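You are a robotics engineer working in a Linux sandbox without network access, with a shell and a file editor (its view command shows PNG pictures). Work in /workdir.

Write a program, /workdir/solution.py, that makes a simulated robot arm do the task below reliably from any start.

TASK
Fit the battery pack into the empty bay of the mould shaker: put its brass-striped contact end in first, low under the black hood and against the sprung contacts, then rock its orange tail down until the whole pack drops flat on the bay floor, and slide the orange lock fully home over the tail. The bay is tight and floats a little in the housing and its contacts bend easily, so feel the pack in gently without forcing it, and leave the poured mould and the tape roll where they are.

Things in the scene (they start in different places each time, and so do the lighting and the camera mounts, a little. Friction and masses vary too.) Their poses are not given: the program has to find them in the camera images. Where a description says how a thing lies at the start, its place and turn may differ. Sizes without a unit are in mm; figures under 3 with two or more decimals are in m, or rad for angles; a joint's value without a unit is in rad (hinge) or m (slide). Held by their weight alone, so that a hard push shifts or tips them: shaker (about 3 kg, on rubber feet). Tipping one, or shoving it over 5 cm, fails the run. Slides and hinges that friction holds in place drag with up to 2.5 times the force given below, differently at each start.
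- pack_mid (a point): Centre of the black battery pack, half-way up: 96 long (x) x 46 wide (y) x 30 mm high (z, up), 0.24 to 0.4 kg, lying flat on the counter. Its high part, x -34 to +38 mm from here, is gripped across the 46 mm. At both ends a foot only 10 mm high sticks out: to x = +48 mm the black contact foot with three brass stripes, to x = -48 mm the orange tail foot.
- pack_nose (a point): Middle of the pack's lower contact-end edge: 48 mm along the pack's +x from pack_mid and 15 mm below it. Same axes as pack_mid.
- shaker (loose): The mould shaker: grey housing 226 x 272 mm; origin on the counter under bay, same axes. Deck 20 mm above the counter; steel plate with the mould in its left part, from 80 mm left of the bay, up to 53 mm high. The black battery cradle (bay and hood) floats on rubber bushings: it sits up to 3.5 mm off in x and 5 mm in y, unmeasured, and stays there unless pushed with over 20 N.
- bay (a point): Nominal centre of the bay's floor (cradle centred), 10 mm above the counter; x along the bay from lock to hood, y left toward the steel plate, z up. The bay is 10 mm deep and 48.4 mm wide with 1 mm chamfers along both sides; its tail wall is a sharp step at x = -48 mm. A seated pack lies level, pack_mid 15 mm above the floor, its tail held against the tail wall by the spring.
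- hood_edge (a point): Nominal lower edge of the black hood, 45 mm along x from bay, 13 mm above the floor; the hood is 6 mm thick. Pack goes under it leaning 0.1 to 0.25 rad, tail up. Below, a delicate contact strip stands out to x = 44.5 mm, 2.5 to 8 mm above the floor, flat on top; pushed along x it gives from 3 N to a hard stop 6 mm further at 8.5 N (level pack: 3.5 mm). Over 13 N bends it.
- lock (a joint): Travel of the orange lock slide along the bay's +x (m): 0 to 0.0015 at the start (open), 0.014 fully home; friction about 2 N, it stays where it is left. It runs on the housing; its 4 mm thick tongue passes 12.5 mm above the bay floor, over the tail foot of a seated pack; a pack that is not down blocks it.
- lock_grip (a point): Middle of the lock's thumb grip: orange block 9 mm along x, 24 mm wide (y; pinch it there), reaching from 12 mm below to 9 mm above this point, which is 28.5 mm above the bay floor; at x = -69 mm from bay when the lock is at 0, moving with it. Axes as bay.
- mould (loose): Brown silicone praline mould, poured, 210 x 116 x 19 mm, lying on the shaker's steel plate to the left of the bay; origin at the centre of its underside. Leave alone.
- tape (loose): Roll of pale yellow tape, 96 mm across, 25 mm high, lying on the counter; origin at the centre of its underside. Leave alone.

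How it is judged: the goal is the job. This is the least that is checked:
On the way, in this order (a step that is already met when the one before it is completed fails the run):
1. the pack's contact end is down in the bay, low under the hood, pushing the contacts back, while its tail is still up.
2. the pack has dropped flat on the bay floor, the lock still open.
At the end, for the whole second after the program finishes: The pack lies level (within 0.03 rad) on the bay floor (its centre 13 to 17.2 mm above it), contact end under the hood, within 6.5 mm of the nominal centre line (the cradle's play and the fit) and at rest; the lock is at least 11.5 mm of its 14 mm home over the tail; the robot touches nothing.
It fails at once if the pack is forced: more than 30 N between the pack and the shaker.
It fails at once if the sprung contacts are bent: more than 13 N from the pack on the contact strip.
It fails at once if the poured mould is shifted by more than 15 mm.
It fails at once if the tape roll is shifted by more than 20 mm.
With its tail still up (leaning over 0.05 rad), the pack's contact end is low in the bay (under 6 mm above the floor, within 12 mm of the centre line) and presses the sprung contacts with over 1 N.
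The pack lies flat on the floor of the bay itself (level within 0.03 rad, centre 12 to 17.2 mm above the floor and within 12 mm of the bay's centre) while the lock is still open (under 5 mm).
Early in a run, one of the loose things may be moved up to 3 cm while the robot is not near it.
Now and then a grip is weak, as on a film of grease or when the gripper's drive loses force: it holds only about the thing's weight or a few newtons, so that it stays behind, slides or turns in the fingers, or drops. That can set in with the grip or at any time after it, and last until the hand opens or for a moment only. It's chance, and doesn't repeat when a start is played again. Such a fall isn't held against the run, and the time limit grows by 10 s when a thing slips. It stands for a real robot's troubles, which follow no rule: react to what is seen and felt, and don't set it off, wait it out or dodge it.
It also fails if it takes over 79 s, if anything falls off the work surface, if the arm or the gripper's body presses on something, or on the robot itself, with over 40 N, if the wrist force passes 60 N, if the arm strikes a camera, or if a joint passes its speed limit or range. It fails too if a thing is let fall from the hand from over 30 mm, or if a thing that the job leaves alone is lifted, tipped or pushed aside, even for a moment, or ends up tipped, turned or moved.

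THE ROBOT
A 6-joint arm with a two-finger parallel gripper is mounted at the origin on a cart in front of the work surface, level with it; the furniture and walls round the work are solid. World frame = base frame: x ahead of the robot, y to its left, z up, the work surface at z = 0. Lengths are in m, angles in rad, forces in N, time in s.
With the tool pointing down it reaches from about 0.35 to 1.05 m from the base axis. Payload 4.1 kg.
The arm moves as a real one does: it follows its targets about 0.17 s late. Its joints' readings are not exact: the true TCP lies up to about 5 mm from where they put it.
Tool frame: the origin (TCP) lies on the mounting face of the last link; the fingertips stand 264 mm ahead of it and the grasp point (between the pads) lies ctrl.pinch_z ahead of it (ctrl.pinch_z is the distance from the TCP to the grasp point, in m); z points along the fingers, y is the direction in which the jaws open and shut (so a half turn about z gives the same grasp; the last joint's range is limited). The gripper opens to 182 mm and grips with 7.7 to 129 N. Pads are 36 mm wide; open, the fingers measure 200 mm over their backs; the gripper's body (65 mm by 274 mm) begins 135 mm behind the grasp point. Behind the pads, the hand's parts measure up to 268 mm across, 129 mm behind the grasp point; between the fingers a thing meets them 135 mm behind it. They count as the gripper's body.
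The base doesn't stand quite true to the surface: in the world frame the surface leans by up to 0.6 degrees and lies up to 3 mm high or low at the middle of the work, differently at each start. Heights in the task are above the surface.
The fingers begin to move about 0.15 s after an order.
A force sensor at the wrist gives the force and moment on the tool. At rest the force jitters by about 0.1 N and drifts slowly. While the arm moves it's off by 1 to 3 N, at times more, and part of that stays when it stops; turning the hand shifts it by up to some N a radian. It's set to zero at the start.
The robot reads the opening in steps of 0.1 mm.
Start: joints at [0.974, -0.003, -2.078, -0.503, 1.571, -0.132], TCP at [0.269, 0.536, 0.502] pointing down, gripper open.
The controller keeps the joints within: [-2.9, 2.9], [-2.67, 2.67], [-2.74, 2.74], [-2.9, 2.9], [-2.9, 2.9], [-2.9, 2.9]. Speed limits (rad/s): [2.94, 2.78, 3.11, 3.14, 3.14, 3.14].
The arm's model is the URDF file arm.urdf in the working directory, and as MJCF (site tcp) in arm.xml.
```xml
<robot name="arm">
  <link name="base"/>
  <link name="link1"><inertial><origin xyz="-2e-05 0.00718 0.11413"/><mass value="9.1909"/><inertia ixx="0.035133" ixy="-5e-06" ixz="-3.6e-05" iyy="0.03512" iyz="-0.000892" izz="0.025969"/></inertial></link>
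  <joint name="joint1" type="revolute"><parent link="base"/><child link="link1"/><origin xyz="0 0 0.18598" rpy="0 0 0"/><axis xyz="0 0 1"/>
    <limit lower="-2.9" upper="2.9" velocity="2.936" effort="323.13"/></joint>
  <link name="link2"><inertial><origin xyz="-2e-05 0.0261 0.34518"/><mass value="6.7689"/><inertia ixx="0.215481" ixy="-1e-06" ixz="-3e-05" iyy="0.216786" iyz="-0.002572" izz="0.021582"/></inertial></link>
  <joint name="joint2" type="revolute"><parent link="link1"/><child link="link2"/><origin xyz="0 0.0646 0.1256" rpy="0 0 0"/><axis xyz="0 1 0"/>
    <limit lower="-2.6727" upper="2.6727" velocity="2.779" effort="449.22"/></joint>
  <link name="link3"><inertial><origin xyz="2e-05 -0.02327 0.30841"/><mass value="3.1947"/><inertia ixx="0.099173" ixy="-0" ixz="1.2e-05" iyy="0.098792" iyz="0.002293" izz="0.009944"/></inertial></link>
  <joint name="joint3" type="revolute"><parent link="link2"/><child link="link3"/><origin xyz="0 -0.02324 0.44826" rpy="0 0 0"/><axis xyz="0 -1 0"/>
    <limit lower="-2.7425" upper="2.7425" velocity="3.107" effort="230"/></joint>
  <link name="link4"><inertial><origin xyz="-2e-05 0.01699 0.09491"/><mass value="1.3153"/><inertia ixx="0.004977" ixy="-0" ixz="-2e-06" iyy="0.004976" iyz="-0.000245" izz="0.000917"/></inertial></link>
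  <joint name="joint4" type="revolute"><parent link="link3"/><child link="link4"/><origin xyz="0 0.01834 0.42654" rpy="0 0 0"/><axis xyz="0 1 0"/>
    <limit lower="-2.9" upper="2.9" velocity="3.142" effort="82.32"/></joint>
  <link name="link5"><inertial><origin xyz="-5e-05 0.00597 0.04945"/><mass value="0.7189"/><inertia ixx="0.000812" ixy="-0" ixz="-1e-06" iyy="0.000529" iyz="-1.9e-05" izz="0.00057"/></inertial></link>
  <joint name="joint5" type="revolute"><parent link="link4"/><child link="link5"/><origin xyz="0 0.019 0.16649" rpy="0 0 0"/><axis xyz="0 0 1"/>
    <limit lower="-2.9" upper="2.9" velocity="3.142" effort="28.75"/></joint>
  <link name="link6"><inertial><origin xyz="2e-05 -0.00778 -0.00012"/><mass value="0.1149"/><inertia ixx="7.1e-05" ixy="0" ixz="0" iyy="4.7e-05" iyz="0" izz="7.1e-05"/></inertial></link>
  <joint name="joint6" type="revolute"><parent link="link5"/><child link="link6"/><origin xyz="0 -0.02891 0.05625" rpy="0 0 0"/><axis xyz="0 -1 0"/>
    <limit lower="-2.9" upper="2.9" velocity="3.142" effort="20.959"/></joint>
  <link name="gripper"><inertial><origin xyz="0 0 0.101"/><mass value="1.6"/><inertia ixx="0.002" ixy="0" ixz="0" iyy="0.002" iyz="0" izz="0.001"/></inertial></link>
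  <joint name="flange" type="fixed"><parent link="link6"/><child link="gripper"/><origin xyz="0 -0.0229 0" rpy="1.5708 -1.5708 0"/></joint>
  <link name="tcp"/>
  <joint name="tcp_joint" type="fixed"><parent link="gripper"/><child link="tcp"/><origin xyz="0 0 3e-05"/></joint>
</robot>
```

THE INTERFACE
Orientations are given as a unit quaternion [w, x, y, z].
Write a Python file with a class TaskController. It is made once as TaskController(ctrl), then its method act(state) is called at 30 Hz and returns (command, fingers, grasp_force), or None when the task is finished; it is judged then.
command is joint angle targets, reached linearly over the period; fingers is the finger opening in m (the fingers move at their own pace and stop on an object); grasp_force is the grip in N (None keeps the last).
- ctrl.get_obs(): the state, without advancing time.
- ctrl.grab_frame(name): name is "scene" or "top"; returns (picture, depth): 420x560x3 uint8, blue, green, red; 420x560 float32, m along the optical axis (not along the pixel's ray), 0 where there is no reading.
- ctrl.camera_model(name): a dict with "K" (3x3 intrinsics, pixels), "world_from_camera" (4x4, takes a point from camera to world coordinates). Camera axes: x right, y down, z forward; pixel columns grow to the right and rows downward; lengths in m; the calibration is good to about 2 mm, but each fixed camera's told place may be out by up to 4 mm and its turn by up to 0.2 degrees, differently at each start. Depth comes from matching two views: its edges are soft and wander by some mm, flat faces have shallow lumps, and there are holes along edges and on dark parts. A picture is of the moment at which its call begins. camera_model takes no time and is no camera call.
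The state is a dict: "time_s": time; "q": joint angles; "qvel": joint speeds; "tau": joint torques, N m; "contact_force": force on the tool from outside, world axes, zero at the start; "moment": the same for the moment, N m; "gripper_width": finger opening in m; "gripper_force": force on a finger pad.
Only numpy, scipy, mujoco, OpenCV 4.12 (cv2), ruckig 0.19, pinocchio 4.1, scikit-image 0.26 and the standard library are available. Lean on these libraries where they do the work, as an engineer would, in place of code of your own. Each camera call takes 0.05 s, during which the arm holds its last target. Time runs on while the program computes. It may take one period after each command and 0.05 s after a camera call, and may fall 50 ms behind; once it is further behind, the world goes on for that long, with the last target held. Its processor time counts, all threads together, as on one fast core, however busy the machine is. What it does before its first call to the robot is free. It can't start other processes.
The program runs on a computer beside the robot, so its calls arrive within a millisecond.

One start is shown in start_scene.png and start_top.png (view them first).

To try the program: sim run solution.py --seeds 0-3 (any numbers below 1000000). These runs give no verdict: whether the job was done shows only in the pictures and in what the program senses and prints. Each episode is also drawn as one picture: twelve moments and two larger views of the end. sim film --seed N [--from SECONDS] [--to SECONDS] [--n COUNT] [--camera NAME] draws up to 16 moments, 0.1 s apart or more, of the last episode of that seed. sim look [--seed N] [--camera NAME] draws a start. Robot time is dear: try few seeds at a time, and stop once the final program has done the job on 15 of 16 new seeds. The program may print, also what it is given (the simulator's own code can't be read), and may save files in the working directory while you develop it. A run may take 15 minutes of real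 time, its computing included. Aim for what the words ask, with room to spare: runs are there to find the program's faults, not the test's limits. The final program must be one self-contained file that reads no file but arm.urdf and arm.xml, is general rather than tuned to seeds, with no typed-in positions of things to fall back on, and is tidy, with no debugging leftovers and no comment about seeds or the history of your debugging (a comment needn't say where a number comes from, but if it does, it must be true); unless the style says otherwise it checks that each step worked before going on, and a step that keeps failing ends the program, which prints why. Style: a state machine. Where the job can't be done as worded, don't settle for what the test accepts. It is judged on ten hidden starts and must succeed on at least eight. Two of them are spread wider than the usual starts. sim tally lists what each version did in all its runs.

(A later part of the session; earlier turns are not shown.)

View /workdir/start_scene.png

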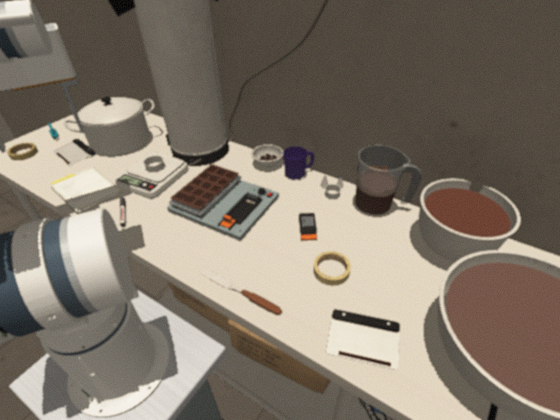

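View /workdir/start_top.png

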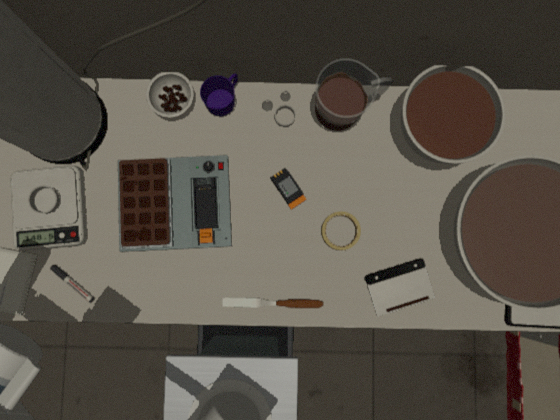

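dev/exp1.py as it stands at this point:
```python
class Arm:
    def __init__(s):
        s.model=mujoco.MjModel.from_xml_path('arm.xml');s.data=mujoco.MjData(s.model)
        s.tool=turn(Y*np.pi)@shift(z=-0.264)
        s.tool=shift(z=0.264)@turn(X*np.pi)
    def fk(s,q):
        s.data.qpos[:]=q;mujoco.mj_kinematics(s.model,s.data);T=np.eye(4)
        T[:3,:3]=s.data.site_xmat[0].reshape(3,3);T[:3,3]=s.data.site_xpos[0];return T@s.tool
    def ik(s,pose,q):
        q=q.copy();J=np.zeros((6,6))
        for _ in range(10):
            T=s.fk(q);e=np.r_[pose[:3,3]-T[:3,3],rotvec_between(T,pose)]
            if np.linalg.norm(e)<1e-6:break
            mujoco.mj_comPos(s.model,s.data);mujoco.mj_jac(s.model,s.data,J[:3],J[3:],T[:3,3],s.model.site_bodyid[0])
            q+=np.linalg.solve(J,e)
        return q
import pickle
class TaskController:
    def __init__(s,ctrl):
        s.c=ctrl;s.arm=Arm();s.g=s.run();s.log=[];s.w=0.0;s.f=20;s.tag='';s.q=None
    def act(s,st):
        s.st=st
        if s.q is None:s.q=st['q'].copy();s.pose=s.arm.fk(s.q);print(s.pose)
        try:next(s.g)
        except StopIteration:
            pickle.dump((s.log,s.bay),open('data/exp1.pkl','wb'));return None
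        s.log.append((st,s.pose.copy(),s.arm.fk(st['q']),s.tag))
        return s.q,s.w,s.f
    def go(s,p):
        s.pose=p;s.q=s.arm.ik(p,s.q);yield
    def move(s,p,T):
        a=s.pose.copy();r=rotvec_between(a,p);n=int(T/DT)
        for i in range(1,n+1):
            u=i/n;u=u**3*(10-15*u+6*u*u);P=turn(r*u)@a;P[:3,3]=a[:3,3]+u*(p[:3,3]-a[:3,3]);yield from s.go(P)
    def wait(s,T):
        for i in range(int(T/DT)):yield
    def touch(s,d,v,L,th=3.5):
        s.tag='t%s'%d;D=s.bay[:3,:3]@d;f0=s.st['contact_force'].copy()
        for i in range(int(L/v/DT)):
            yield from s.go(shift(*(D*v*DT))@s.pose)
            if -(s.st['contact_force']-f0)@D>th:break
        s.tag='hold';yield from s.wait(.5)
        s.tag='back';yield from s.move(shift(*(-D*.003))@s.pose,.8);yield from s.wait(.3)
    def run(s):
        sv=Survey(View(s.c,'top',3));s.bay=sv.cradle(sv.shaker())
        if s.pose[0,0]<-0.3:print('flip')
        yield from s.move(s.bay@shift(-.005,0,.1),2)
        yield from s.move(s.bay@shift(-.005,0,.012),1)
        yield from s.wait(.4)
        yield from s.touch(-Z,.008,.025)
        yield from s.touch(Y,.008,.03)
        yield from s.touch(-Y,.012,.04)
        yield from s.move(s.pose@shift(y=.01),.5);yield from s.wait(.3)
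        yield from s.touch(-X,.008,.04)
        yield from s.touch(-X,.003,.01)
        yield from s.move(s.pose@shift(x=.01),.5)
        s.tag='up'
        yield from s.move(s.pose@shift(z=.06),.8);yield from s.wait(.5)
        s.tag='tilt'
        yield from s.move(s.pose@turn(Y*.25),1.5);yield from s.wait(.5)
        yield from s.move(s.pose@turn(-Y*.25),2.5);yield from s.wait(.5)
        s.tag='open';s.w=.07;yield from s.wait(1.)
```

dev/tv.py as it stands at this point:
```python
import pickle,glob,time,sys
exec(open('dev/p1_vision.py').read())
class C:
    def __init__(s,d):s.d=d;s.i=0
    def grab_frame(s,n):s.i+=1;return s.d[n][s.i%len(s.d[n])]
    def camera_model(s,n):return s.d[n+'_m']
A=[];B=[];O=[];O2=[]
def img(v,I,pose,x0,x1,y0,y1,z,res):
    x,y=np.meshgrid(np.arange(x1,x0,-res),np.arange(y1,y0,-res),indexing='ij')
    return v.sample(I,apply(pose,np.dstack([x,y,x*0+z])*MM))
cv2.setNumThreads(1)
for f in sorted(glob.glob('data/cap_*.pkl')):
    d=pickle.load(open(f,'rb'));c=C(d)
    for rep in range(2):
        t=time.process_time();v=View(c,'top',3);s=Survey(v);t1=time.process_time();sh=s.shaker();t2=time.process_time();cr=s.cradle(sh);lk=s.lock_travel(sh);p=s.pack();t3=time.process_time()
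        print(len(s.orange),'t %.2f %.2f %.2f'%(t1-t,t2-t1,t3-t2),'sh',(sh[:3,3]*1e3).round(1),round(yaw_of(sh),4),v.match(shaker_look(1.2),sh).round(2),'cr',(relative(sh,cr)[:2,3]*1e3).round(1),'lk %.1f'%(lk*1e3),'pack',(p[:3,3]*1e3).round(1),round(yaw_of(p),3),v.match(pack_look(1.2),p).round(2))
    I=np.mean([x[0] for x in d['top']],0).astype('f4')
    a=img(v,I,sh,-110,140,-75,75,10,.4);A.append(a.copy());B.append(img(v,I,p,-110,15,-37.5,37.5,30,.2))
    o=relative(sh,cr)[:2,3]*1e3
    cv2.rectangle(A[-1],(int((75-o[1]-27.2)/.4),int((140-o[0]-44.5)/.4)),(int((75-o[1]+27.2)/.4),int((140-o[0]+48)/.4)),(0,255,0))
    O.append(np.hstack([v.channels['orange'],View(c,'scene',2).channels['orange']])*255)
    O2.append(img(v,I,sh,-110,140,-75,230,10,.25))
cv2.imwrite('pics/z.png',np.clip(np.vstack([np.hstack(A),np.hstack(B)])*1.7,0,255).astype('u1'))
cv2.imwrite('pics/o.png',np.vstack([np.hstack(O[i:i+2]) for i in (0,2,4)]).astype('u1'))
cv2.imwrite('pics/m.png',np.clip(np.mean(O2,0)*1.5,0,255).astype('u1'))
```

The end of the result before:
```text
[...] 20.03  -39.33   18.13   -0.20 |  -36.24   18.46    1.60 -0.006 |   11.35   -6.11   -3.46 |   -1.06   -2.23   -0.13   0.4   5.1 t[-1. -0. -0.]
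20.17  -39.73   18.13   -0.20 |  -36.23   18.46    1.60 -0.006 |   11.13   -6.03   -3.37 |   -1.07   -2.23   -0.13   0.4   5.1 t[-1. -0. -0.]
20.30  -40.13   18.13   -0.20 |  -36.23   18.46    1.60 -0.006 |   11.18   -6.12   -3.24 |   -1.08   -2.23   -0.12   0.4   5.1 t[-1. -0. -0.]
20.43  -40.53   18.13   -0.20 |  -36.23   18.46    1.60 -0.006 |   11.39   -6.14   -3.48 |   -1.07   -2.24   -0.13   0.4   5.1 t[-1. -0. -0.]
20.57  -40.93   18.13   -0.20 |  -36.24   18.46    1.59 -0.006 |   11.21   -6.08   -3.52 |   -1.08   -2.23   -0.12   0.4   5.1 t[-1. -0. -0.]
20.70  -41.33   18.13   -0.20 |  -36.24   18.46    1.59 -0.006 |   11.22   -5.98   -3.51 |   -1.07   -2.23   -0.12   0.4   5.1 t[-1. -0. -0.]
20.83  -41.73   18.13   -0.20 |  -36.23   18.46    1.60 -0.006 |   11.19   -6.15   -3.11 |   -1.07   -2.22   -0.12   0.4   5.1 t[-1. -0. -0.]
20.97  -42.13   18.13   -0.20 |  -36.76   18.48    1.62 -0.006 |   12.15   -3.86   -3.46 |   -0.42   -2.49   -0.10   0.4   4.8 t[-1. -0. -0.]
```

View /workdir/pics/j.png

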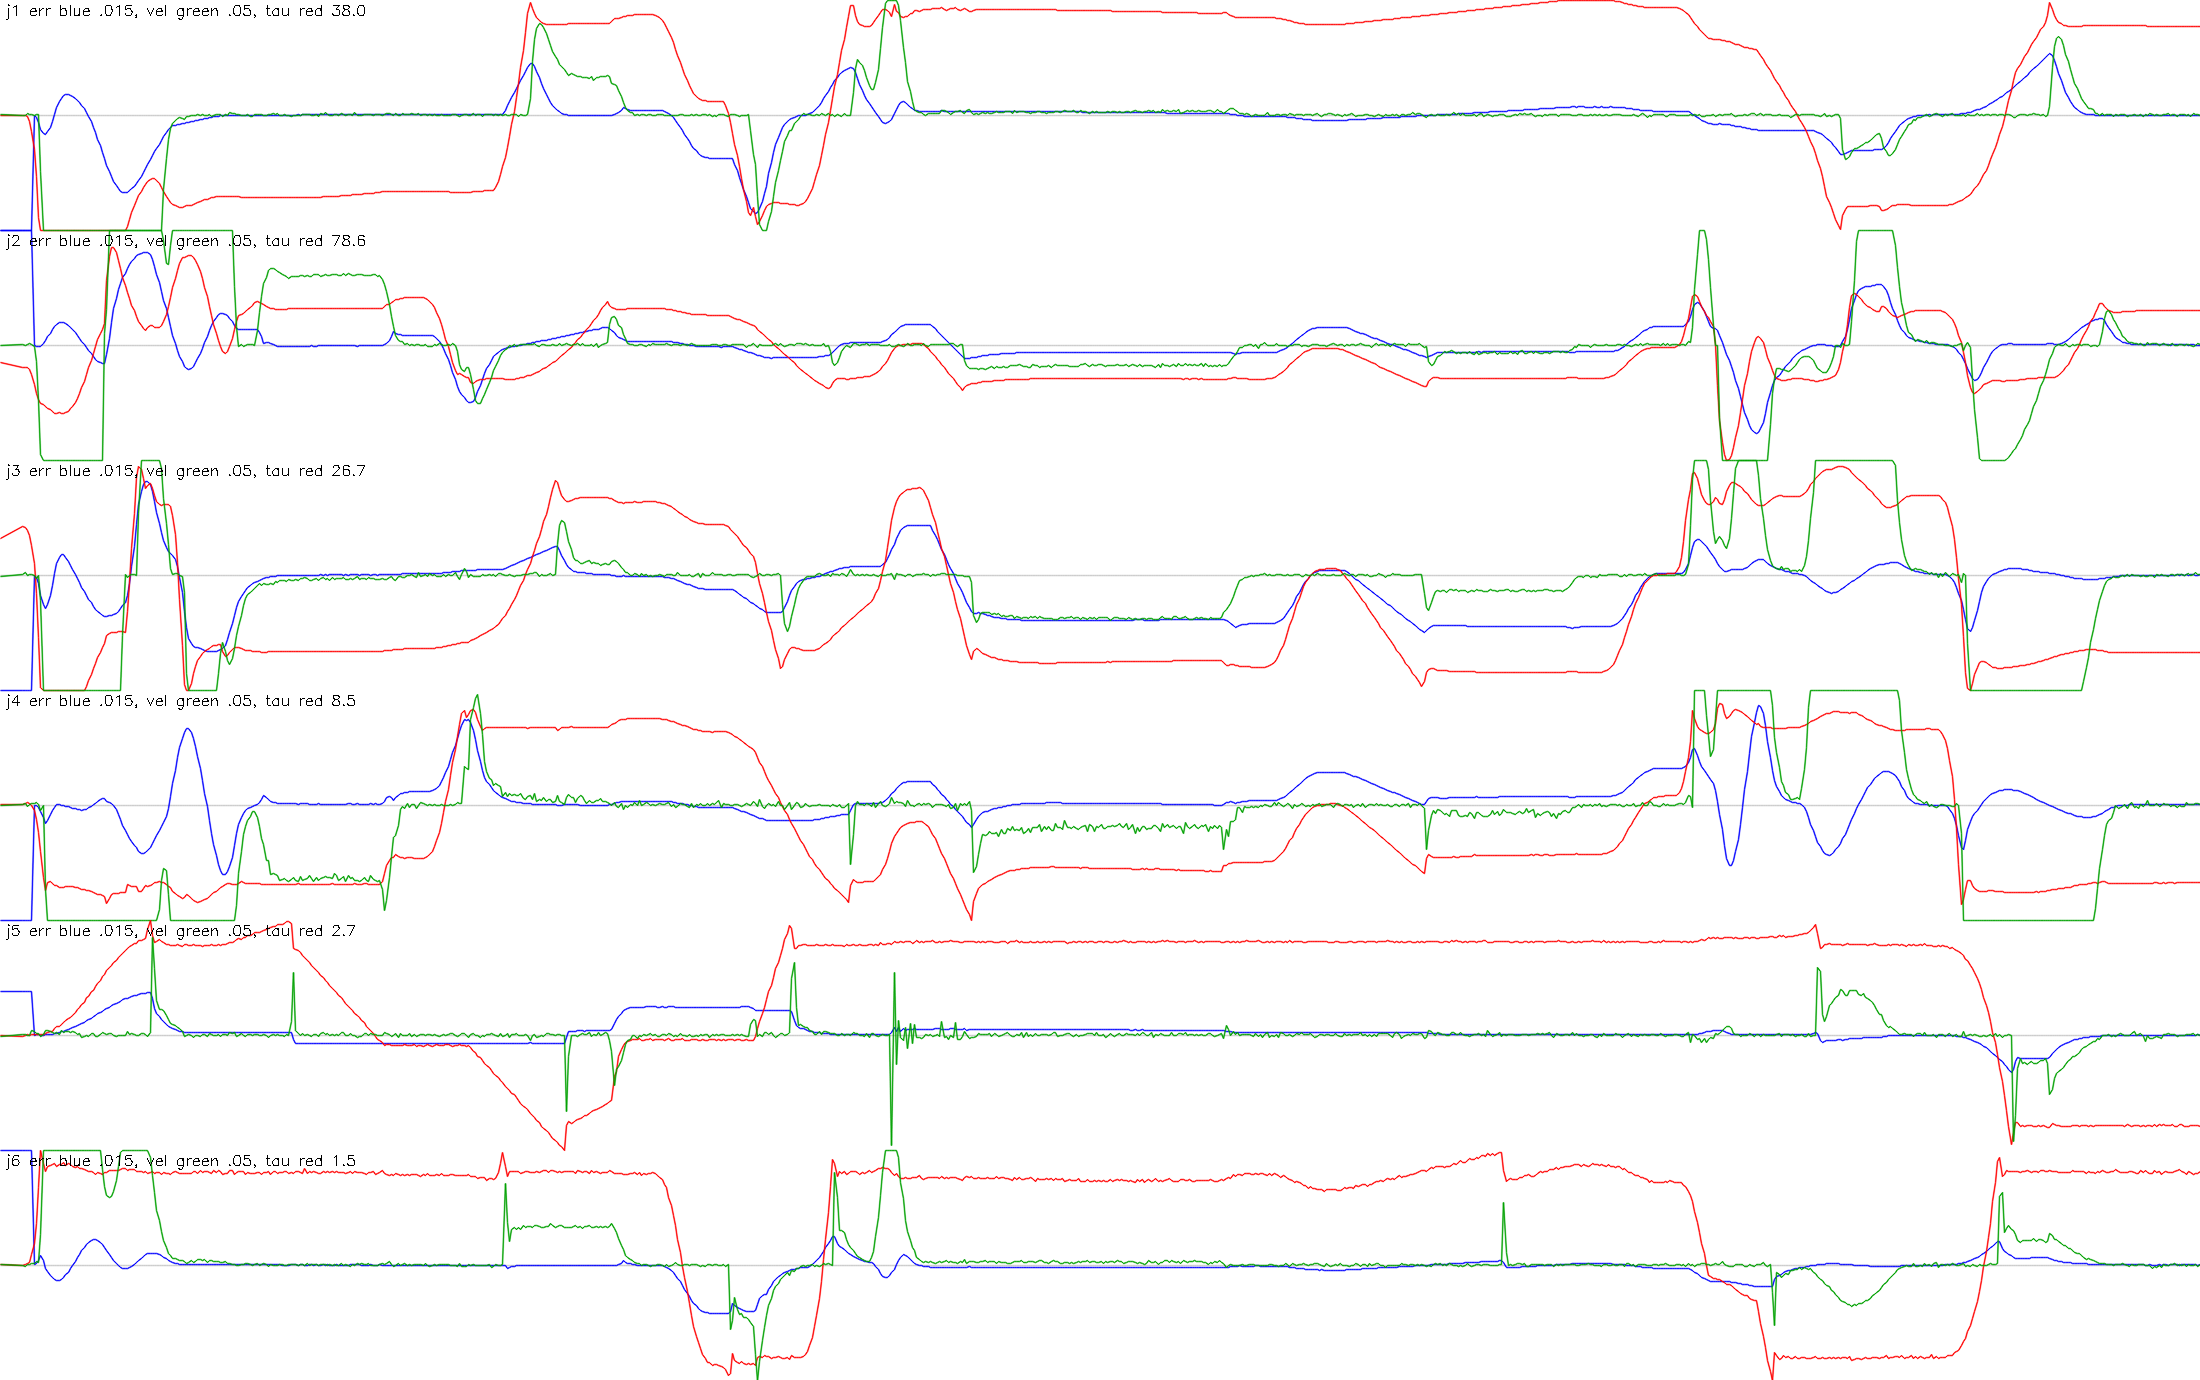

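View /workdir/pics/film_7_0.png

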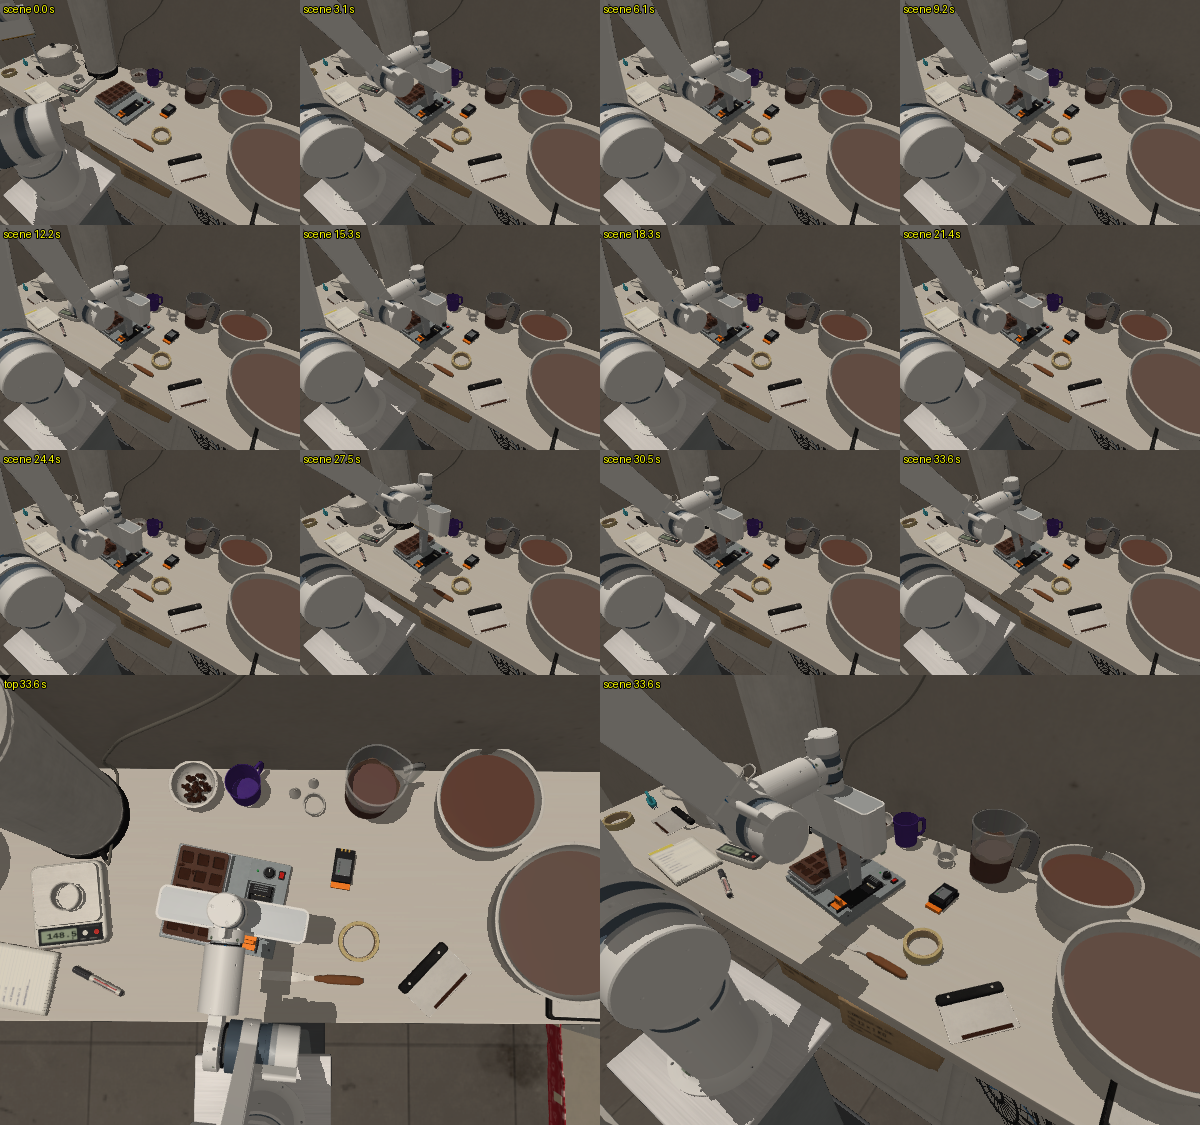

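```bash
cd /workdir; python - <<'E'
s=open('dev/exp1.py').read()
i=s.index('    def run(s):')
s=s[:i].replace('exp1.pkl','exp2.pkl').replace("s.arm.fk(st['q']),s.tag))","s.arm.fk(st['q']),s.q.copy()))")+'''    def run(s):
        s.bay=np.eye(4)
        yield from s.move(shift(.55,-.03,.15),2)
        yield from s.wait(.8)
        q0=s.q.copy();rng=np.random.default_rng(0)
        for k in range(14):
            s.q=q0+rng.uniform(-1,1,6)*(.002 if k<7 else .008)
            yield from s.wait(rng.uniform(.25,.7))
        for v in (.01,-.01,.04,-.04,.15,-.15):
            for i in range(27):
                s.q=s.q+v*DT*np.array([1,-1,1,1,-1,1]);yield
        yield from s.wait(.6)
'''
open('dev/e.py','w').write(open('dev/p1_vision.py').read()+s)
E
sim run dev/e.py --seeds 1 | head -3
cat > dev/id2.py <<'E'
exec(open('dev/e.py').read())
from scipy.optimize import least_squares
log,bay=pickle.load(open('data/exp2.pkl','rb'))
a=Arm();G=[];Ms=[]
for st,c,m,tag in log:
    a.data.qpos[:]=st['q'];a.data.qvel[:]=st['qvel'];mujoco.mj_forward(a.model,a.data);G.append(a.data.qfrc_bias.copy());M=np.zeros((6,6));mujoco.mj_fullM(a.model,M,a.data.qM) if hasattr(a.data,'qM') else mujoco.mj_fullM(a.model,a.data,M);Ms.append(M)
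C=np.array([l[3] for l in log]);G=np.array(G);t=np.array([l[0]['time_s'] for l in log]);Q=np.array([l[0]['q'] for l in log]);V=np.array([l[0]['qvel'] for l in log]);T=np.array([l[0]['tau'] for l in log])
np.savez('data/j2.npz',C=C,G=G,t=t,Q=Q,V=V,T=T,M=np.array(Ms))
print(np.diag(Ms[-1]),np.unique(np.diff(t).round(4)))
np.set_printoptions(suppress=True,linewidth=200,precision=3)
for i in range(82,135):print('%.3f'%t[i],(C[i,:3]-C[80,:3])*1e3,(Q[i,:3]-C[80,:3])*1e3,(T-G)[i])
E
python dev/id2.py
```

```text
seed 1: ran (16.1 s)
  peaks (forces smoothed over 0.04 s; joint_speed as a share of its limit): {'wrist_N': 3.21, 'joint_speed': 0.41}
  printed:
Traceback (most recent call last):
  File "/workdir/dev/id2.py", line 6, in <module>
    a.data.qpos[:]=st['q'];a.data.qvel[:]=st['qvel'];mujoco.mj_forward(a.model,a.data);G.append(a.data.qfrc_bias.copy());M=np.zeros((6,6));mujoco.mj_fullM(a.model,M,a.data.qM) if hasattr(a.data,'qM') else mujoco.mj_fullM(a.model,a.data,M);Ms.append(M)
                                                                                                                                           ~~~~~~~~~~~~~~~^^^^^^^^^^^^^^^^^^^^^
TypeError: mj_fullM(): incompatible function arguments. The following argument types are supported:
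    1. (m: mujoco._structs.MjModel, d: mujoco._structs.MjData, dst: typing.Annotated[numpy.typing.NDArray[numpy.float64], "[m, n]", "flags.writeable", "flags.c_contiguous"]) -> None

Invoked with: <mujoco._structs.MjModel object at 0x7f29bf8e1070>, array([[0., 0., 0., 0., 0., 0.],
       [0., 0., 0., 0., 0., 0.],
       [0., 0., 0., 0., 0., 0.],
       [0., 0., 0., 0., 0., 0.],
       [0., 0., 0., 0., 0., 0.],
       [0., 0., 0., 0., 0., 0.]]), array([ 1.34846151e+01,  2.32265517e+01, -2.84345122e-01,  8.83591155e+00,
       -1.18195074e+00, -8.71116983e-02,  6.79846460e-01, -4.73499476e-01,
        3.62644595e-01,  1.93093741e-02,  1.92182731e-01,  6.13869239e-06,
       -1.85248371e-05,  1.84595440e-05,  1.45331155e-01,  1.15047002e-01,
        5.24944040e-07, -1.03391138e-07,  3.21190900e-07,  1.53401157e-07,
       -1.03872898e-03])
```

```bash
cd /workdir; sed -i "s/mujoco.mj_fullM(a.model,M,a.data.qM) if hasattr(a.data,'qM') else //" dev/id2.py; python dev/id2.py
```

```text
[13.22255984 22.79697387  8.79543872  0.67984435  0.19218273  0.115047  ] [0.0333 0.0334]
2.733 [0. 0. 0.] [ 0.136 -0.161 -0.159] [-29.84   23.683  18.713  -5.801  -0.003   1.175]
2.767 [0. 0. 0.] [ 0.109 -0.132 -0.137] [-29.838  23.739  18.736  -5.833  -0.014   1.18 ]
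2.800 [ 0.548 -0.921 -1.836] [ 0.08  -0.103 -0.113] [-29.815  23.779  18.73   -5.806  -0.032   1.197]
2.833 [ 0.548 -0.921 -1.836] [ 0.059 -0.082 -0.098] [-29.814  23.706  18.666  -5.812  -0.008   1.184]
2.867 [ 0.548 -0.921 -1.836] [ 0.047 -0.07  -0.092] [-29.16   22.141  17.262  -5.968   0.069   1.208]
2.900 [ 0.548 -0.921 -1.836] [ 0.051 -0.069 -0.086] [-28.39   20.462  15.728  -5.909   0.173   1.206]
2.933 [ 0.548 -0.921 -1.836] [ 0.057 -0.079 -0.092] [-27.919  19.374  14.507  -5.844   0.249   1.18 ]
2.967 [ 0.548 -0.921 -1.836] [ 0.05  -0.077 -0.08 ] [-27.575  18.493  13.539  -5.798   0.388   1.192]
3.000 [ 0.548 -0.921 -1.836] [ 0.057 -0.073 -0.089] [-27.286  17.76   12.664  -5.774   0.484   1.178]
3.033 [ 0.548 -0.921 -1.836] [ 0.052 -0.074 -0.088] [-27.013  17.062  11.83   -5.792   0.569   1.195]
3.067 [ 0.548 -0.921 -1.836] [ 0.05  -0.076 -0.087] [-26.74   16.392  11.034  -5.8     0.657   1.191]
3.100 [ 0.548 -0.921 -1.836] [ 0.045 -0.078 -0.086] [-26.449  15.702  10.227  -5.781   0.723   1.199]
3.133 [ 0.548 -0.921 -1.836] [ 0.057 -0.08  -0.085] [-26.193  15.023   9.488  -5.795   0.8     1.167]
3.167 [ 0.548 -0.921 -1.836] [ 0.052 -0.072 -0.091] [-25.888  14.332   8.7    -5.806   0.864   1.177]
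3.200 [ 0.548 -0.921 -1.836] [ 0.05  -0.08  -0.089] [-25.605  13.605   7.942  -5.803   0.954   1.194]
3.233 [ 0.548 -0.921 -1.836] [ 0.055 -0.078 -0.089] [-25.289  12.924   7.176  -5.809   1.037   1.192]
3.267 [ 0.548 -0.921 -1.836] [ 0.051 -0.078 -0.084] [-25.018  12.225   6.39   -5.82    1.072   1.189]
3.300 [0.918 0.174 1.74 ] [ 0.05  -0.078 -0.088] [-24.719  11.497   5.637  -5.802   1.132   1.188]
3.333 [0.918 0.174 1.74 ] [ 0.05  -0.076 -0.09 ] [-24.385  10.893   5.026  -5.814   1.207   1.194]
3.367 [0.918 0.174 1.74 ] [ 0.05  -0.075 -0.089] [-23.476  12.379   7.186  -5.182   1.087   1.144]
3.400 [0.918 0.174 1.74 ] [ 0.051 -0.083 -0.084] [-22.65   13.78    9.529  -4.371   0.88    1.178]
3.433 [0.918 0.174 1.74 ] [ 0.048 -0.074 -0.087] [-21.981  14.473  11.17   -3.586   0.666   1.13 ]
3.467 [0.918 0.174 1.74 ] [ 0.05  -0.071 -0.091] [-21.429  14.837  12.381  -2.874   0.467   1.146]
3.500 [0.918 0.174 1.74 ] [ 0.051 -0.072 -0.082] [-20.917  15.049  13.424  -2.218   0.297   1.135]
3.533 [ 0.919 -1.297  1.453] [ 0.052 -0.076 -0.087] [-20.396  15.232  14.352  -1.608   0.146   1.097]
3.567 [ 0.919 -1.297  1.453] [ 0.053 -0.075 -0.089] [-19.878  15.25   15.184  -1.006  -0.018   1.082]
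3.600 [ 0.919 -1.297  1.453] [ 0.051 -0.074 -0.083] [-19.403  12.413  15.785  -0.663  -0.055   0.98 ]
3.633 [ 0.919 -1.297  1.453] [ 0.053 -0.082 -0.078] [-18.849   9.804  16.369  -0.422  -0.111   0.825]
3.667 [ 0.919 -1.297  1.453] [ 0.053 -0.082 -0.083] [-18.336   8.093  16.957  -0.133  -0.095   0.687]
3.700 [ 0.919 -1.297  1.453] [ 0.045 -0.071 -0.088] [-17.814   6.799  17.617   0.122  -0.131   0.526]
3.733 [ 0.919 -1.297  1.453] [ 0.048 -0.074 -0.085] [-17.28    5.708  18.266   0.426  -0.17    0.389]
3.767 [-1.503  0.682  0.589] [ 0.051 -0.078 -0.082] [-16.751   4.702  18.954   0.68   -0.204   0.246]
3.800 [-1.503  0.682  0.589] [ 0.049 -0.076 -0.084] [-16.445   3.932  19.566   1.016  -0.222   0.142]
3.833 [-1.503  0.682  0.589] [ 0.049 -0.075 -0.088] [-19.722   6.943  19.516   1.374  -0.235   0.115]
3.867 [-1.503  0.682  0.589] [ 0.054 -0.076 -0.082] [-22.684   9.712  19.444   1.75   -0.259   0.156]
3.900 [-1.503  0.682  0.589] [ 0.055 -0.073 -0.091] [-24.379  11.286  19.539   2.17   -0.251   0.271]
3.933 [-1.503  0.682  0.589] [ 0.054 -0.072 -0.087] [-25.502  12.25   19.742   2.579  -0.267   0.337]
3.967 [-1.503  0.682  0.589] [ 0.054 -0.068 -0.087] [-26.404  12.918  19.965   2.919  -0.291   0.39 ]
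4.000 [-1.503  0.682  0.589] [ 0.047 -0.075 -0.09 ] [-27.224  13.53   20.266   3.309  -0.307   0.448]
4.033 [-1.503  0.682  0.589] [ 0.05  -0.081 -0.087] [-28.017  14.103  20.497   3.689  -0.34    0.49 ]
4.067 [-1.503  0.682  0.589] [ 0.049 -0.079 -0.091] [-28.867  14.649  20.816   4.052  -0.333   0.552]
4.100 [-1.503  0.682  0.589] [ 0.044 -0.069 -0.086] [-29.705  15.23   21.086   4.45   -0.377   0.572]
4.133 [-1.503  0.682  0.589] [ 0.05  -0.076 -0.091] [-30.571  15.814  21.407   4.825  -0.389   0.577]
4.167 [-1.503  0.682  0.589] [ 0.047 -0.073 -0.091] [-31.468  16.427  21.719   5.214  -0.417   0.622]
4.200 [-1.503  0.682  0.589] [ 0.048 -0.08  -0.092] [-32.379  17.054  22.012   5.567  -0.471   0.661]
4.233 [-1.503  0.682  0.589] [ 0.044 -0.081 -0.086] [-33.299  17.677  22.283   5.926  -0.46    0.69 ]
4.267 [-1.503  0.682  0.589] [ 0.049 -0.08  -0.089] [-34.247  18.274  22.569   6.325  -0.507   0.693]
4.300 [-1.503  0.682  0.589] [ 0.05  -0.071 -0.089] [-35.167  18.924  22.902   6.683  -0.546   0.703]
4.333 [-1.503  0.682  0.589] [ 0.058 -0.075 -0.089] [-36.138  19.573  23.187   7.061  -0.546   0.709]
4.367 [-1.503  0.682  0.589] [ 0.052 -0.075  0.031] [-37.057  20.214  21.262   5.816  -0.564   0.764]
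4.400 [-1.503  0.682  0.589] [ 0.057 -0.074  0.458] [-38.012  20.854  19.339   5.365  -0.616   0.773]
4.433 [0.742 0.602 0.754] [-0.095 -0.079  0.889] [-34.102  21.478  18.269   5.61   -0.62    0.8  ]
4.467 [0.742 0.602 0.754] [-0.584 -0.075  1.22 ] [-30.505  22.155  17.884   5.749  -0.655   0.81 ]
```

```bash
cd /workdir; cat > dev/fit.py <<'E'
import numpy as np
from scipy.interpolate import CubicHermiteSpline as H
from scipy.signal import lfilter
from scipy.optimize import least_squares
d=np.load('data/j2.npz');t,C,Q,V,T,G=[d[k] for k in 'tCQVTG'];h=1/1200
tt=np.arange(0,t[-1]+h,h);np.set_printoptions(suppress=True,precision=4,linewidth=200)
def lp(x,T):
    a=np.exp(-h/max(T,1e-4));return lfilter([1-a],[1,-a],x-x[0])+x[0]
for j in range(6):
    q=H(t,Q[:,j],V[:,j])(tt)
    def res(p,full=False):
        c=np.interp(tt-p[0],np.r_[t[0],t+1/30],np.r_[Q[0,j],C[:,j]]);r=lp(c,p[1]);I=np.cumsum(r-q)*h
        f=lambda x:np.interp(t,tt,x)
        A=np.c_[f(r)-Q[:,j],f(I),f(np.gradient(r,h)),-V[:,j]];y=(T-G)[:,j]
        m=np.where(t>2.7)[0][:-4];A=A[m+3]-A[m];y=y[m+3]-y[m]
        w=np.ones(len(y))
        for _ in range(5):
            k=np.linalg.lstsq(A*w[:,None],y*w,rcond=None)[0];e=A@k-y;w=1/np.sqrt(1+(e/np.median(abs(e))/3)**2)
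        return (k,np.median(abs(e)),e.std(),y.std()) if full else e*w
    for x0 in ([.03,.05],[.01,.1]):
        s=least_squares(res,x0,diff_step=.02,bounds=(0,.3));k,*e=res(s.x,1);print(j,s.x,k,k[1:]/k[0],np.array(e))
E
python dev/fit.py
```

```text
0 [0.0495 0.1124] [ 4653.9748 18450.6622   316.5756   375.9297] [3.9645 0.068  0.0808] [ 0.2834  0.8826 10.9014]
0 [0.0502 0.1125] [ 4631.9287 18552.4827   321.3863   377.5336] [4.0053 0.0694 0.0815] [ 0.2767  0.9111 10.9014]
1 [0.0521 0.1101] [ 6337.5595 25610.5028   401.3364   463.4028] [4.0411 0.0633 0.0731] [ 0.3043  1.201  11.112 ]
1 [0.073 0.089] [ 6368.459  25286.4395   400.9676   461.7205] [3.9706 0.063  0.0725] [ 0.3263  3.9977 11.112 ]
2 [0.05   0.1119] [ 3280.5129 13053.8413   144.3645   176.403 ] [3.9792 0.044  0.0538] [0.1544 0.411  6.616 ]
2 [0.0462 0.1157] [ 3295.5495 13157.3427   134.3446   175.7515] [3.9925 0.0408 0.0533] [0.1529 0.4047 6.616 ]
3 [0.0395 0.1218] [1180.8648 4754.3265   14.6042   32.0123] [4.0261 0.0124 0.0271] [0.0369 0.0936 2.1027]
3 [0.037  0.1241] [1185.1896 4761.5066   11.8285   31.7957] [4.0175 0.01   0.0268] [0.0381 0.0928 2.1027]
4 [0.0382 0.1237] [ 410.3247 1671.2248    3.1397    9.5649] [4.0729 0.0077 0.0233] [0.019  0.0398 0.7784]
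4 [0.0326 0.1294] [ 412.6225 1683.8141    1.2297    9.5266] [4.0808 0.003  0.0231] [0.0184 0.0406 0.7784]
5 [0.0386 0.0512] [224.2818 149.8483  -3.1972   4.5841] [ 0.6681 -0.0143  0.0204] [0.1033 0.2387 0.4562]
5 [0.0462 0.1162] [ 384.0116 1605.1516    1.4021    5.1448] [4.18   0.0037 0.0134] [0.0166 0.0404 0.4562]
```

```bash
cd /workdir; cat > dev/fit2.py <<'E'
import numpy as np
from scipy.interpolate import CubicHermiteSpline as H
from scipy.signal import lfilter
from scipy.optimize import least_squares
d=np.load('data/j2.npz');t,C,Q,V,T,G,M=[d[k] for k in 'tCQVTGM'];h=1/3000
tt=np.arange(0,t[-1]+h,h);np.set_printoptions(suppress=True,precision=4,linewidth=200)
def lp(x,T):
    a=np.exp(-h/max(T,1e-4));return lfilter([1-a],[1,-a],x-x[0])+x[0]
f=lambda x:np.interp(t,tt,x)
for j in range(6):
    q=H(t,Q[:,j],V[:,j])(tt)
    def res(p,full=False):
        c=np.interp(tt-p[0],np.r_[t[0],t+1/30],np.r_[Q[0,j],C[:,j]]);r=lp(lp(c,p[1]),p[2]);I=np.cumsum(r-q)*h
        rd=np.gradient(r,h)
        A=np.c_[f(r)-Q[:,j]+4*f(I),f(rd),-V[:,j],f(np.gradient(lp(rd,.003),h))];y=(T-G)[:,j]
        m=np.where((t>2.7)&(t<5.5)|(t>2.7)&(j>=0))[0][:-4];A=A[m+3]-A[m];y=y[m+3]-y[m]
        w=np.ones(len(y))
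        for _ in range(5):
            k=np.linalg.lstsq(A*w[:,None],y*w,rcond=None)[0];e=A@k-y;w=1/np.sqrt(1+(e/np.median(abs(e))/3)**2)
        return (k,np.median(abs(e)),e.std(),y.std()) if full else e*w
    for x0 in ([.04,.11,.01],[.01,.1,.04]):
        s=least_squares(res,x0,diff_step=.02,bounds=(0,.3));k,*e=res(s.x,1);print(j,s.x,k,k[1:]/k[0],np.array(e))
E
python dev/fit2.py
```

```text
0 [0.0391 0.0954 0.0275] [4648.4068  358.0893  381.0828    2.5335] [0.077  0.082  0.0005] [ 0.2241  0.6157 10.9014]
0 [0.0142 0.1067 0.0422] [4605.5473  351.8259  385.4126   -4.3294] [ 0.0764  0.0837 -0.0009] [ 0.1589  0.4023 10.9014]
1 [0.0212 0.0986 0.0429] [6399.0432  448.5311  475.878    -2.5916] [ 0.0701  0.0744 -0.0004] [ 0.1939  0.5242 11.112 ]
1 [0.0165 0.0994 0.047 ] [6404.6885  447.4705  477.791    -4.3937] [ 0.0699  0.0746 -0.0007] [ 0.201   0.5316 11.112 ]
2 [0.0429 0.1079 0.0114] [3287.0732  150.5306  176.3734    0.7859] [0.0458 0.0537 0.0002] [0.1492 0.3792 6.616 ]
2 [0.0157 0.1044 0.0427] [3282.8793  156.9019  179.2668   -1.8768] [ 0.0478  0.0546 -0.0006] [0.1206 0.3209 6.616 ]
3 [0.0325 0.1116 0.0183] [1182.1244   22.4139   32.2732    0.1529] [0.019  0.0273 0.0001] [0.0318 0.0695 2.1027]
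3 [0.0224 0.0999 0.0406] [1177.7823   27.9866   32.8088   -0.0338] [ 0.0238  0.0279 -0.    ] [0.0283 0.0613 2.1027]
4 [0.0503 0.1118 0.0001] [411.0958   6.38     9.5511   0.1101] [0.0155 0.0232 0.0003] [0.0152 0.0294 0.7784]
4 [0.0232 0.0989 0.0408] [411.4917   8.1364   9.6832   0.0206] [0.0198 0.0235 0.0001] [0.0126 0.0239 0.7784]
5 [0.0414 0.1128 0.0082] [397.1099   1.7817   4.9974   0.1188] [0.0045 0.0126 0.0003] [0.0131 0.0222 0.4562]
5 [0.0254 0.0982 0.0392] [398.819    3.9252   5.1794   0.0458] [0.0098 0.013  0.0001] [0.0121 0.0178 0.4562]
```

```bash
cd /workdir; cat > dev/fit3.py <<'E'
import numpy as np,pickle,cv2
from scipy.interpolate import CubicHermiteSpline as H
from scipy.signal import lfilter
from scipy.optimize import least_squares
h=1/3000;np.set_printoptions(suppress=True,precision=4,linewidth=200)
def lp(x,T):
    a=np.exp(-h/max(T,1e-4));return lfilter([1-a],[1,-a],x-x[0])+x[0]
for fn,tm in (('j2',2.7),('j1',25.6)):
  d=np.load('data/%s.npz'%fn);t,C,Q,V,T,G=[d[k] for k in 'tCQVTG']
  if fn=='j1': t=t.copy();t[0]=t[1]-1/30
  tt=np.arange(0,t[-1]+h,h);f=lambda x:np.interp(t,tt,x)
  qs=[H(t,Q[:,j],V[:,j])(tt) for j in range(6)]
  def res(p,full=False):
    E=[];K=[]
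    for j in range(6):
        c=np.interp(tt-p[0],np.r_[t[0],t+1/30],np.r_[Q[0,j],C[:,j]]);r=lp(lp(c,p[1]),p[2]);I=np.cumsum(r-qs[j])*h
        rd=np.gradient(r,h)
        A=np.c_[f(r)-Q[:,j]+4*f(I),f(rd)-V[:,j]];y=(T-G)[:,j]
        m=np.where(t>tm)[0][:-4];A=A[m+3]-A[m];y=y[m+3]-y[m]
        k=np.linalg.lstsq(A,y,rcond=None)[0];E.append((A@k-y)/y.std());K.append([k[0],k[1]/k[0],E[-1].std()])
    return np.array(K) if full else np.concatenate(E)
  s=least_squares(res,[.02,.1,.04],diff_step=.02,bounds=(0,.3),loss='soft_l1',f_scale=.03);print(s.x);print(res(s.x,1).T)
  if fn=='j2':P=s.x;K=res(P,1)
log,bay=pickle.load(open('data/exp1.pkl','rb'))
II=[];EE=[]
for j in range(6):
    c=np.interp(tt-P[0],np.r_[t[0],t+1/30],np.r_[Q[0,j],C[:,j]]);r=lp(lp(c,P[1]),P[2])
    II.append((T-G)[:,j]/K[j,0]-(f(r)-Q[:,j])-K[j,1]*(f(np.gradient(r,h))-V[:,j]));EE.append(f(np.cumsum(r-qs[j])*h*4))
II=np.array(II).T*1e3;EE=np.array(EE).T*1e3;np.set_printoptions(precision=2)
F=np.array([l[0]['contact_force'] for l in log]);F=F-F[np.searchsorted(t,5)]
for i in range(2,len(t),2):
    if 5.4<t[i]<7.3 or 8.8<t[i]<9.3 or 10.8<t[i]<11.4 or 12.9<t[i]<13.3 or 24.6<t[i]<25.6:print('%.2f'%t[i],II[i,:4]-II[i-2,:4],EE[i,:4]-EE[i-2,:4],F[i])
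E
python dev/fit3.py
```

```text
[0.024  0.0855 0.0537]
[[4607.8917 6406.6545 3273.358  1174.8085  410.8195  398.1818]
 [   0.0831    0.0741    0.0544    0.0283    0.0238    0.0132]
 [   0.0341    0.0489    0.0487    0.0312    0.0334    0.0416]]
[0.0179 0.0769 0.0695]
[[1985.1395 3962.722  3211.1027 1151.921   308.9769  346.9567]
 [   0.145     0.1163    0.0564    0.0286    0.018     0.0113]
 [   0.6297    0.5494    0.1324    0.1719    0.529     0.3532]]
5.43 [0.02 0.02 0.03 0.02] [ 0.03 -0.   -0.    0.  ] [-0.05  0.12 -0.13]
5.50 [ 0.05  0.02 -0.05 -0.05] [ 0.03 -0.    0.    0.  ] [-0.3  -0.17 -0.18]
5.57 [ 0.01 -0.04  0.01  0.02] [ 0.03 -0.   -0.    0.  ] [-0.2  -0.24  0.18]
5.63 [ 0.05 -0.11  0.02 -0.11] [0.03 0.01 0.   0.03] [-6.19  0.72 12.54]
5.70 [ 0.03 -0.01  0.01  0.06] [0.03 0.07 0.01 0.23] [-10.23   1.26  21.68]
5.77 [-0.04  0.05 -0.06 -0.05] [0.03 0.13 0.01 0.41] [-13.25   1.59  26.81]
5.83 [-0.   -0.02  0.05 -0.06] [0.03 0.19 0.02 0.48] [-12.61   1.57  26.97]
5.90 [ 0.06  0.1  -0.02  0.1 ] [0.03 0.25 0.03 0.49] [-13.49   1.77  27.71]
5.97 [-0.02 -0.02  0.03 -0.02] [0.03 0.29 0.04 0.48] [-13.53   1.59  27.77]
6.03 [ 0.02 -0.01  0.01 -0.01] [0.03 0.31 0.05 0.48] [-13.44   1.76  27.57]
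6.10 [-0.04  0.   -0.07 -0.09] [0.03 0.32 0.05 0.48] [-13.57   1.97  27.78]
6.17 [-0.03 -0.05  0.03  0.06] [0.03 0.33 0.06 0.48] [-13.81   1.84  27.76]
6.23 [0.04 0.04 0.04 0.01] [0.03 0.33 0.06 0.48] [-13.66   1.78  27.76]
6.30 [-0.01 -0.05  0.01 -0.02] [0.03 0.31 0.06 0.49] [-13.66   1.76  27.66]
6.37 [-0.02  0.06 -0.01 -0.  ] [0.03 0.25 0.06 0.56] [-13.66   1.7   27.68]
6.43 [-0.01  0.01 -0.04 -0.03] [0.03 0.11 0.06 0.7 ] [-13.65   1.72  27.71]
6.50 [ 0.03 -0.05  0.03 -0.01] [ 0.03 -0.12  0.07  0.95] [-13.43   1.96  27.66]
6.57 [ 0.    0.01  0.01 -0.02] [ 0.03 -0.44  0.09  1.28] [-13.58   1.6   27.47]
6.63 [ 0.03  0.02 -0.04 -0.01] [ 0.03 -0.83  0.1   1.69] [-13.65   1.92  27.72]
6.70 [-0.07 -0.01 -0.03  0.06] [ 0.03 -1.26  0.12  2.13] [-13.45   1.79  27.28]
6.77 [0.02 0.17 0.06 0.03] [ 0.03 -1.6   0.14  2.55] [-5.18  0.41 11.18]
6.83 [ 0.01 -0.05  0.13 -0.15] [ 0.03 -1.78  0.15  2.86] [0.61 0.15 3.69]
6.90 [-0.01 -1.    0.01  1.57] [ 0.03 -1.89  0.15  2.86] [ 0.95 -0.27  3.35]
6.97 [ 0.02 -1.76  0.12  2.53] [ 0.03 -1.83  0.16  2.48] [ 1.13 -0.26  2.92]
7.03 [ 0.05 -1.49  0.13  1.76] [ 0.03 -1.53  0.17  1.79] [ 0.24 -0.41  0.15]
7.10 [ 0.03 -1.19  0.19  1.22] [ 0.03 -1.15  0.18  1.15] [-0.06  0.34 -0.04]
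7.17 [ 0.02 -0.79  0.2   0.8 ] [ 0.03 -0.8   0.18  0.8 ] [-0.03  0.35  0.31]
7.23 [ 0.01 -0.52  0.17  0.57] [ 0.03 -0.52  0.18  0.59] [ 0.06  0.38 -0.1 ]
8.83 [ 0.02  0.67 -0.   -0.02] [-0.    0.58  0.02 -0.  ] [-0.16  0.01 -0.3 ]
8.90 [0.06 0.52 0.02 0.  ] [-0.    0.61  0.01  0.  ] [-0.23 -0.16 -0.19]
8.97 [-0.19  0.65  0.03  0.03] [-0.    0.59  0.01  0.01] [-0.58 -3.66  1.36]
9.03 [ 0.12  0.39 -0.04  0.  ] [ 0.04  0.43 -0.02  0.05] [-0.83 -4.93  2.79]
9.10 [ 0.05  0.27 -0.04  0.08] [ 0.07  0.27 -0.05  0.09] [-1.22 -6.21  3.1 ]
9.17 [-0.   -0.   -0.   -0.02] [ 0.09  0.16 -0.07  0.11] [-1.21 -6.82  3.37]
9.23 [-0.   -0.01 -0.01  0.02] [ 0.11  0.12 -0.08  0.12] [-1.59 -6.96  3.69]
10.83 [-0.06 -0.    0.02  0.  ] [-2.09 -0.14 -0.65 -0.17] [-1.54 -7.27  3.72]
10.90 [ 0.    0.02 -0.    0.01] [-2.47 -0.18 -0.74 -0.22] [-1.18 -7.21  3.55]
10.97 [ 0.04 -0.04 -0.   -0.01] [-2.88 -0.23 -0.85 -0.28] [-1.27 -7.27  3.34]
11.03 [ 0.13  0.07 -0.08  0.07] [-3.28 -0.28 -0.95 -0.33] [-0.84 -4.16  2.05]
11.10 [-2.67 -0.35 -0.76 -0.34] [-3.44 -0.33 -1.05 -0.4 ] [-0.09 -0.27 -0.18]
11.17 [-3.2  -0.31 -1.15 -0.46] [-3.24 -0.38 -1.16 -0.45] [-0.85  0.42 -0.28]
11.23 [-2.58 -0.42 -1.21 -0.48] [-2.61 -0.41 -1.23 -0.49] [-0.21  0.58 -0.14]
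11.30 [-1.94 -0.43 -1.3  -0.52] [-1.88 -0.43 -1.28 -0.52] [-0.39 -0.33  0.11]
11.37 [-1.22 -0.39 -1.29 -0.54] [-1.24 -0.44 -1.3  -0.53] [-0.38 -0.08 -0.16]
12.97 [0.14 0.16 0.48 0.1 ] [0.21 0.16 0.48 0.17] [ 0.35 -0.6   0.45]
13.03 [0.2  0.29 0.73 0.33] [0.21 0.26 0.7  0.29] [ 0.18 -0.39  0.17]
13.10 [0.31 0.3  0.72 0.39] [0.16 0.39 0.98 0.43] [  0.19 -14.71  -4.47]
13.17 [-0.2   0.04  0.12 -0.01] [0.16 0.51 1.25 0.57] [  0.11 -13.11  -3.25]
13.23 [-0.11 -0.07 -0.02 -0.  ] [0.11 0.6  1.46 0.67] [  0.25 -11.42  -3.19]
24.63 [ 0.02 -0.02 -0.02  0.01] [0.13 0.67 0.11 1.31] [ 9.    0.03 -3.78]
24.70 [-0.02 -0.03  0.02  0.  ] [0.11 0.79 0.36 1.44] [ 9.03  0.   -3.81]
24.77 [ 0.08  0.12 -0.3   0.17] [0.07 1.07 0.92 1.75] [ 1.58  0.3  -0.82]
24.83 [-0.04  1.28  1.43  1.93] [-0.01  1.48  1.47  2.17] [-0.39  0.45  0.01]
24.90 [-0.09  1.59  1.48  1.85] [-0.1   1.62  1.54  1.91] [-1.07 -0.83  0.05]
24.97 [-0.27  1.27  1.12  1.36] [-0.18  1.32  1.12  1.33] [-2.43 -3.17  0.83]
25.03 [-0.22  0.85  0.59  0.89] [-0.24  0.84  0.63  0.92] [-2.76 -5.33  1.25]
25.10 [0.02 0.05 0.11 0.04] [-0.28  0.42  0.34  0.71] [-3.55 -6.47  2.09]
25.17 [-0.05  0.07  0.23 -0.08] [-0.3  -0.01  0.27  0.78] [-0.5  -7.01  3.49]
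25.23 [ 0.01  0.03 -0.2   0.09] [-0.31 -1.15  0.23  1.07] [ 2.12 -7.8  -0.41]
25.30 [ 0.07  0.17 -0.01 -0.15] [-0.33 -2.51  0.22  1.09] [-0.25 -4.13 -2.37]
25.37 [ 0.06  0.27  0.   -0.23] [-0.35 -3.38  0.37  1.  ] [-0.56 -0.57 -0.85]
25.43 [-0.09  0.21  0.01 -0.14] [-0.38 -3.66  0.51  1.1 ] [-0.49  0.37 -1.24]
25.50 [ 0.03  0.12 -0.12 -0.31] [-0.41 -3.52  0.55  1.2 ] [ 0.58  0.01 -0.82]
25.57 [ 0.03 -0.01  0.01 -0.08] [-0.44 -3.06  0.53  1.23] [ 0.67 -0.4  -0.92]
```

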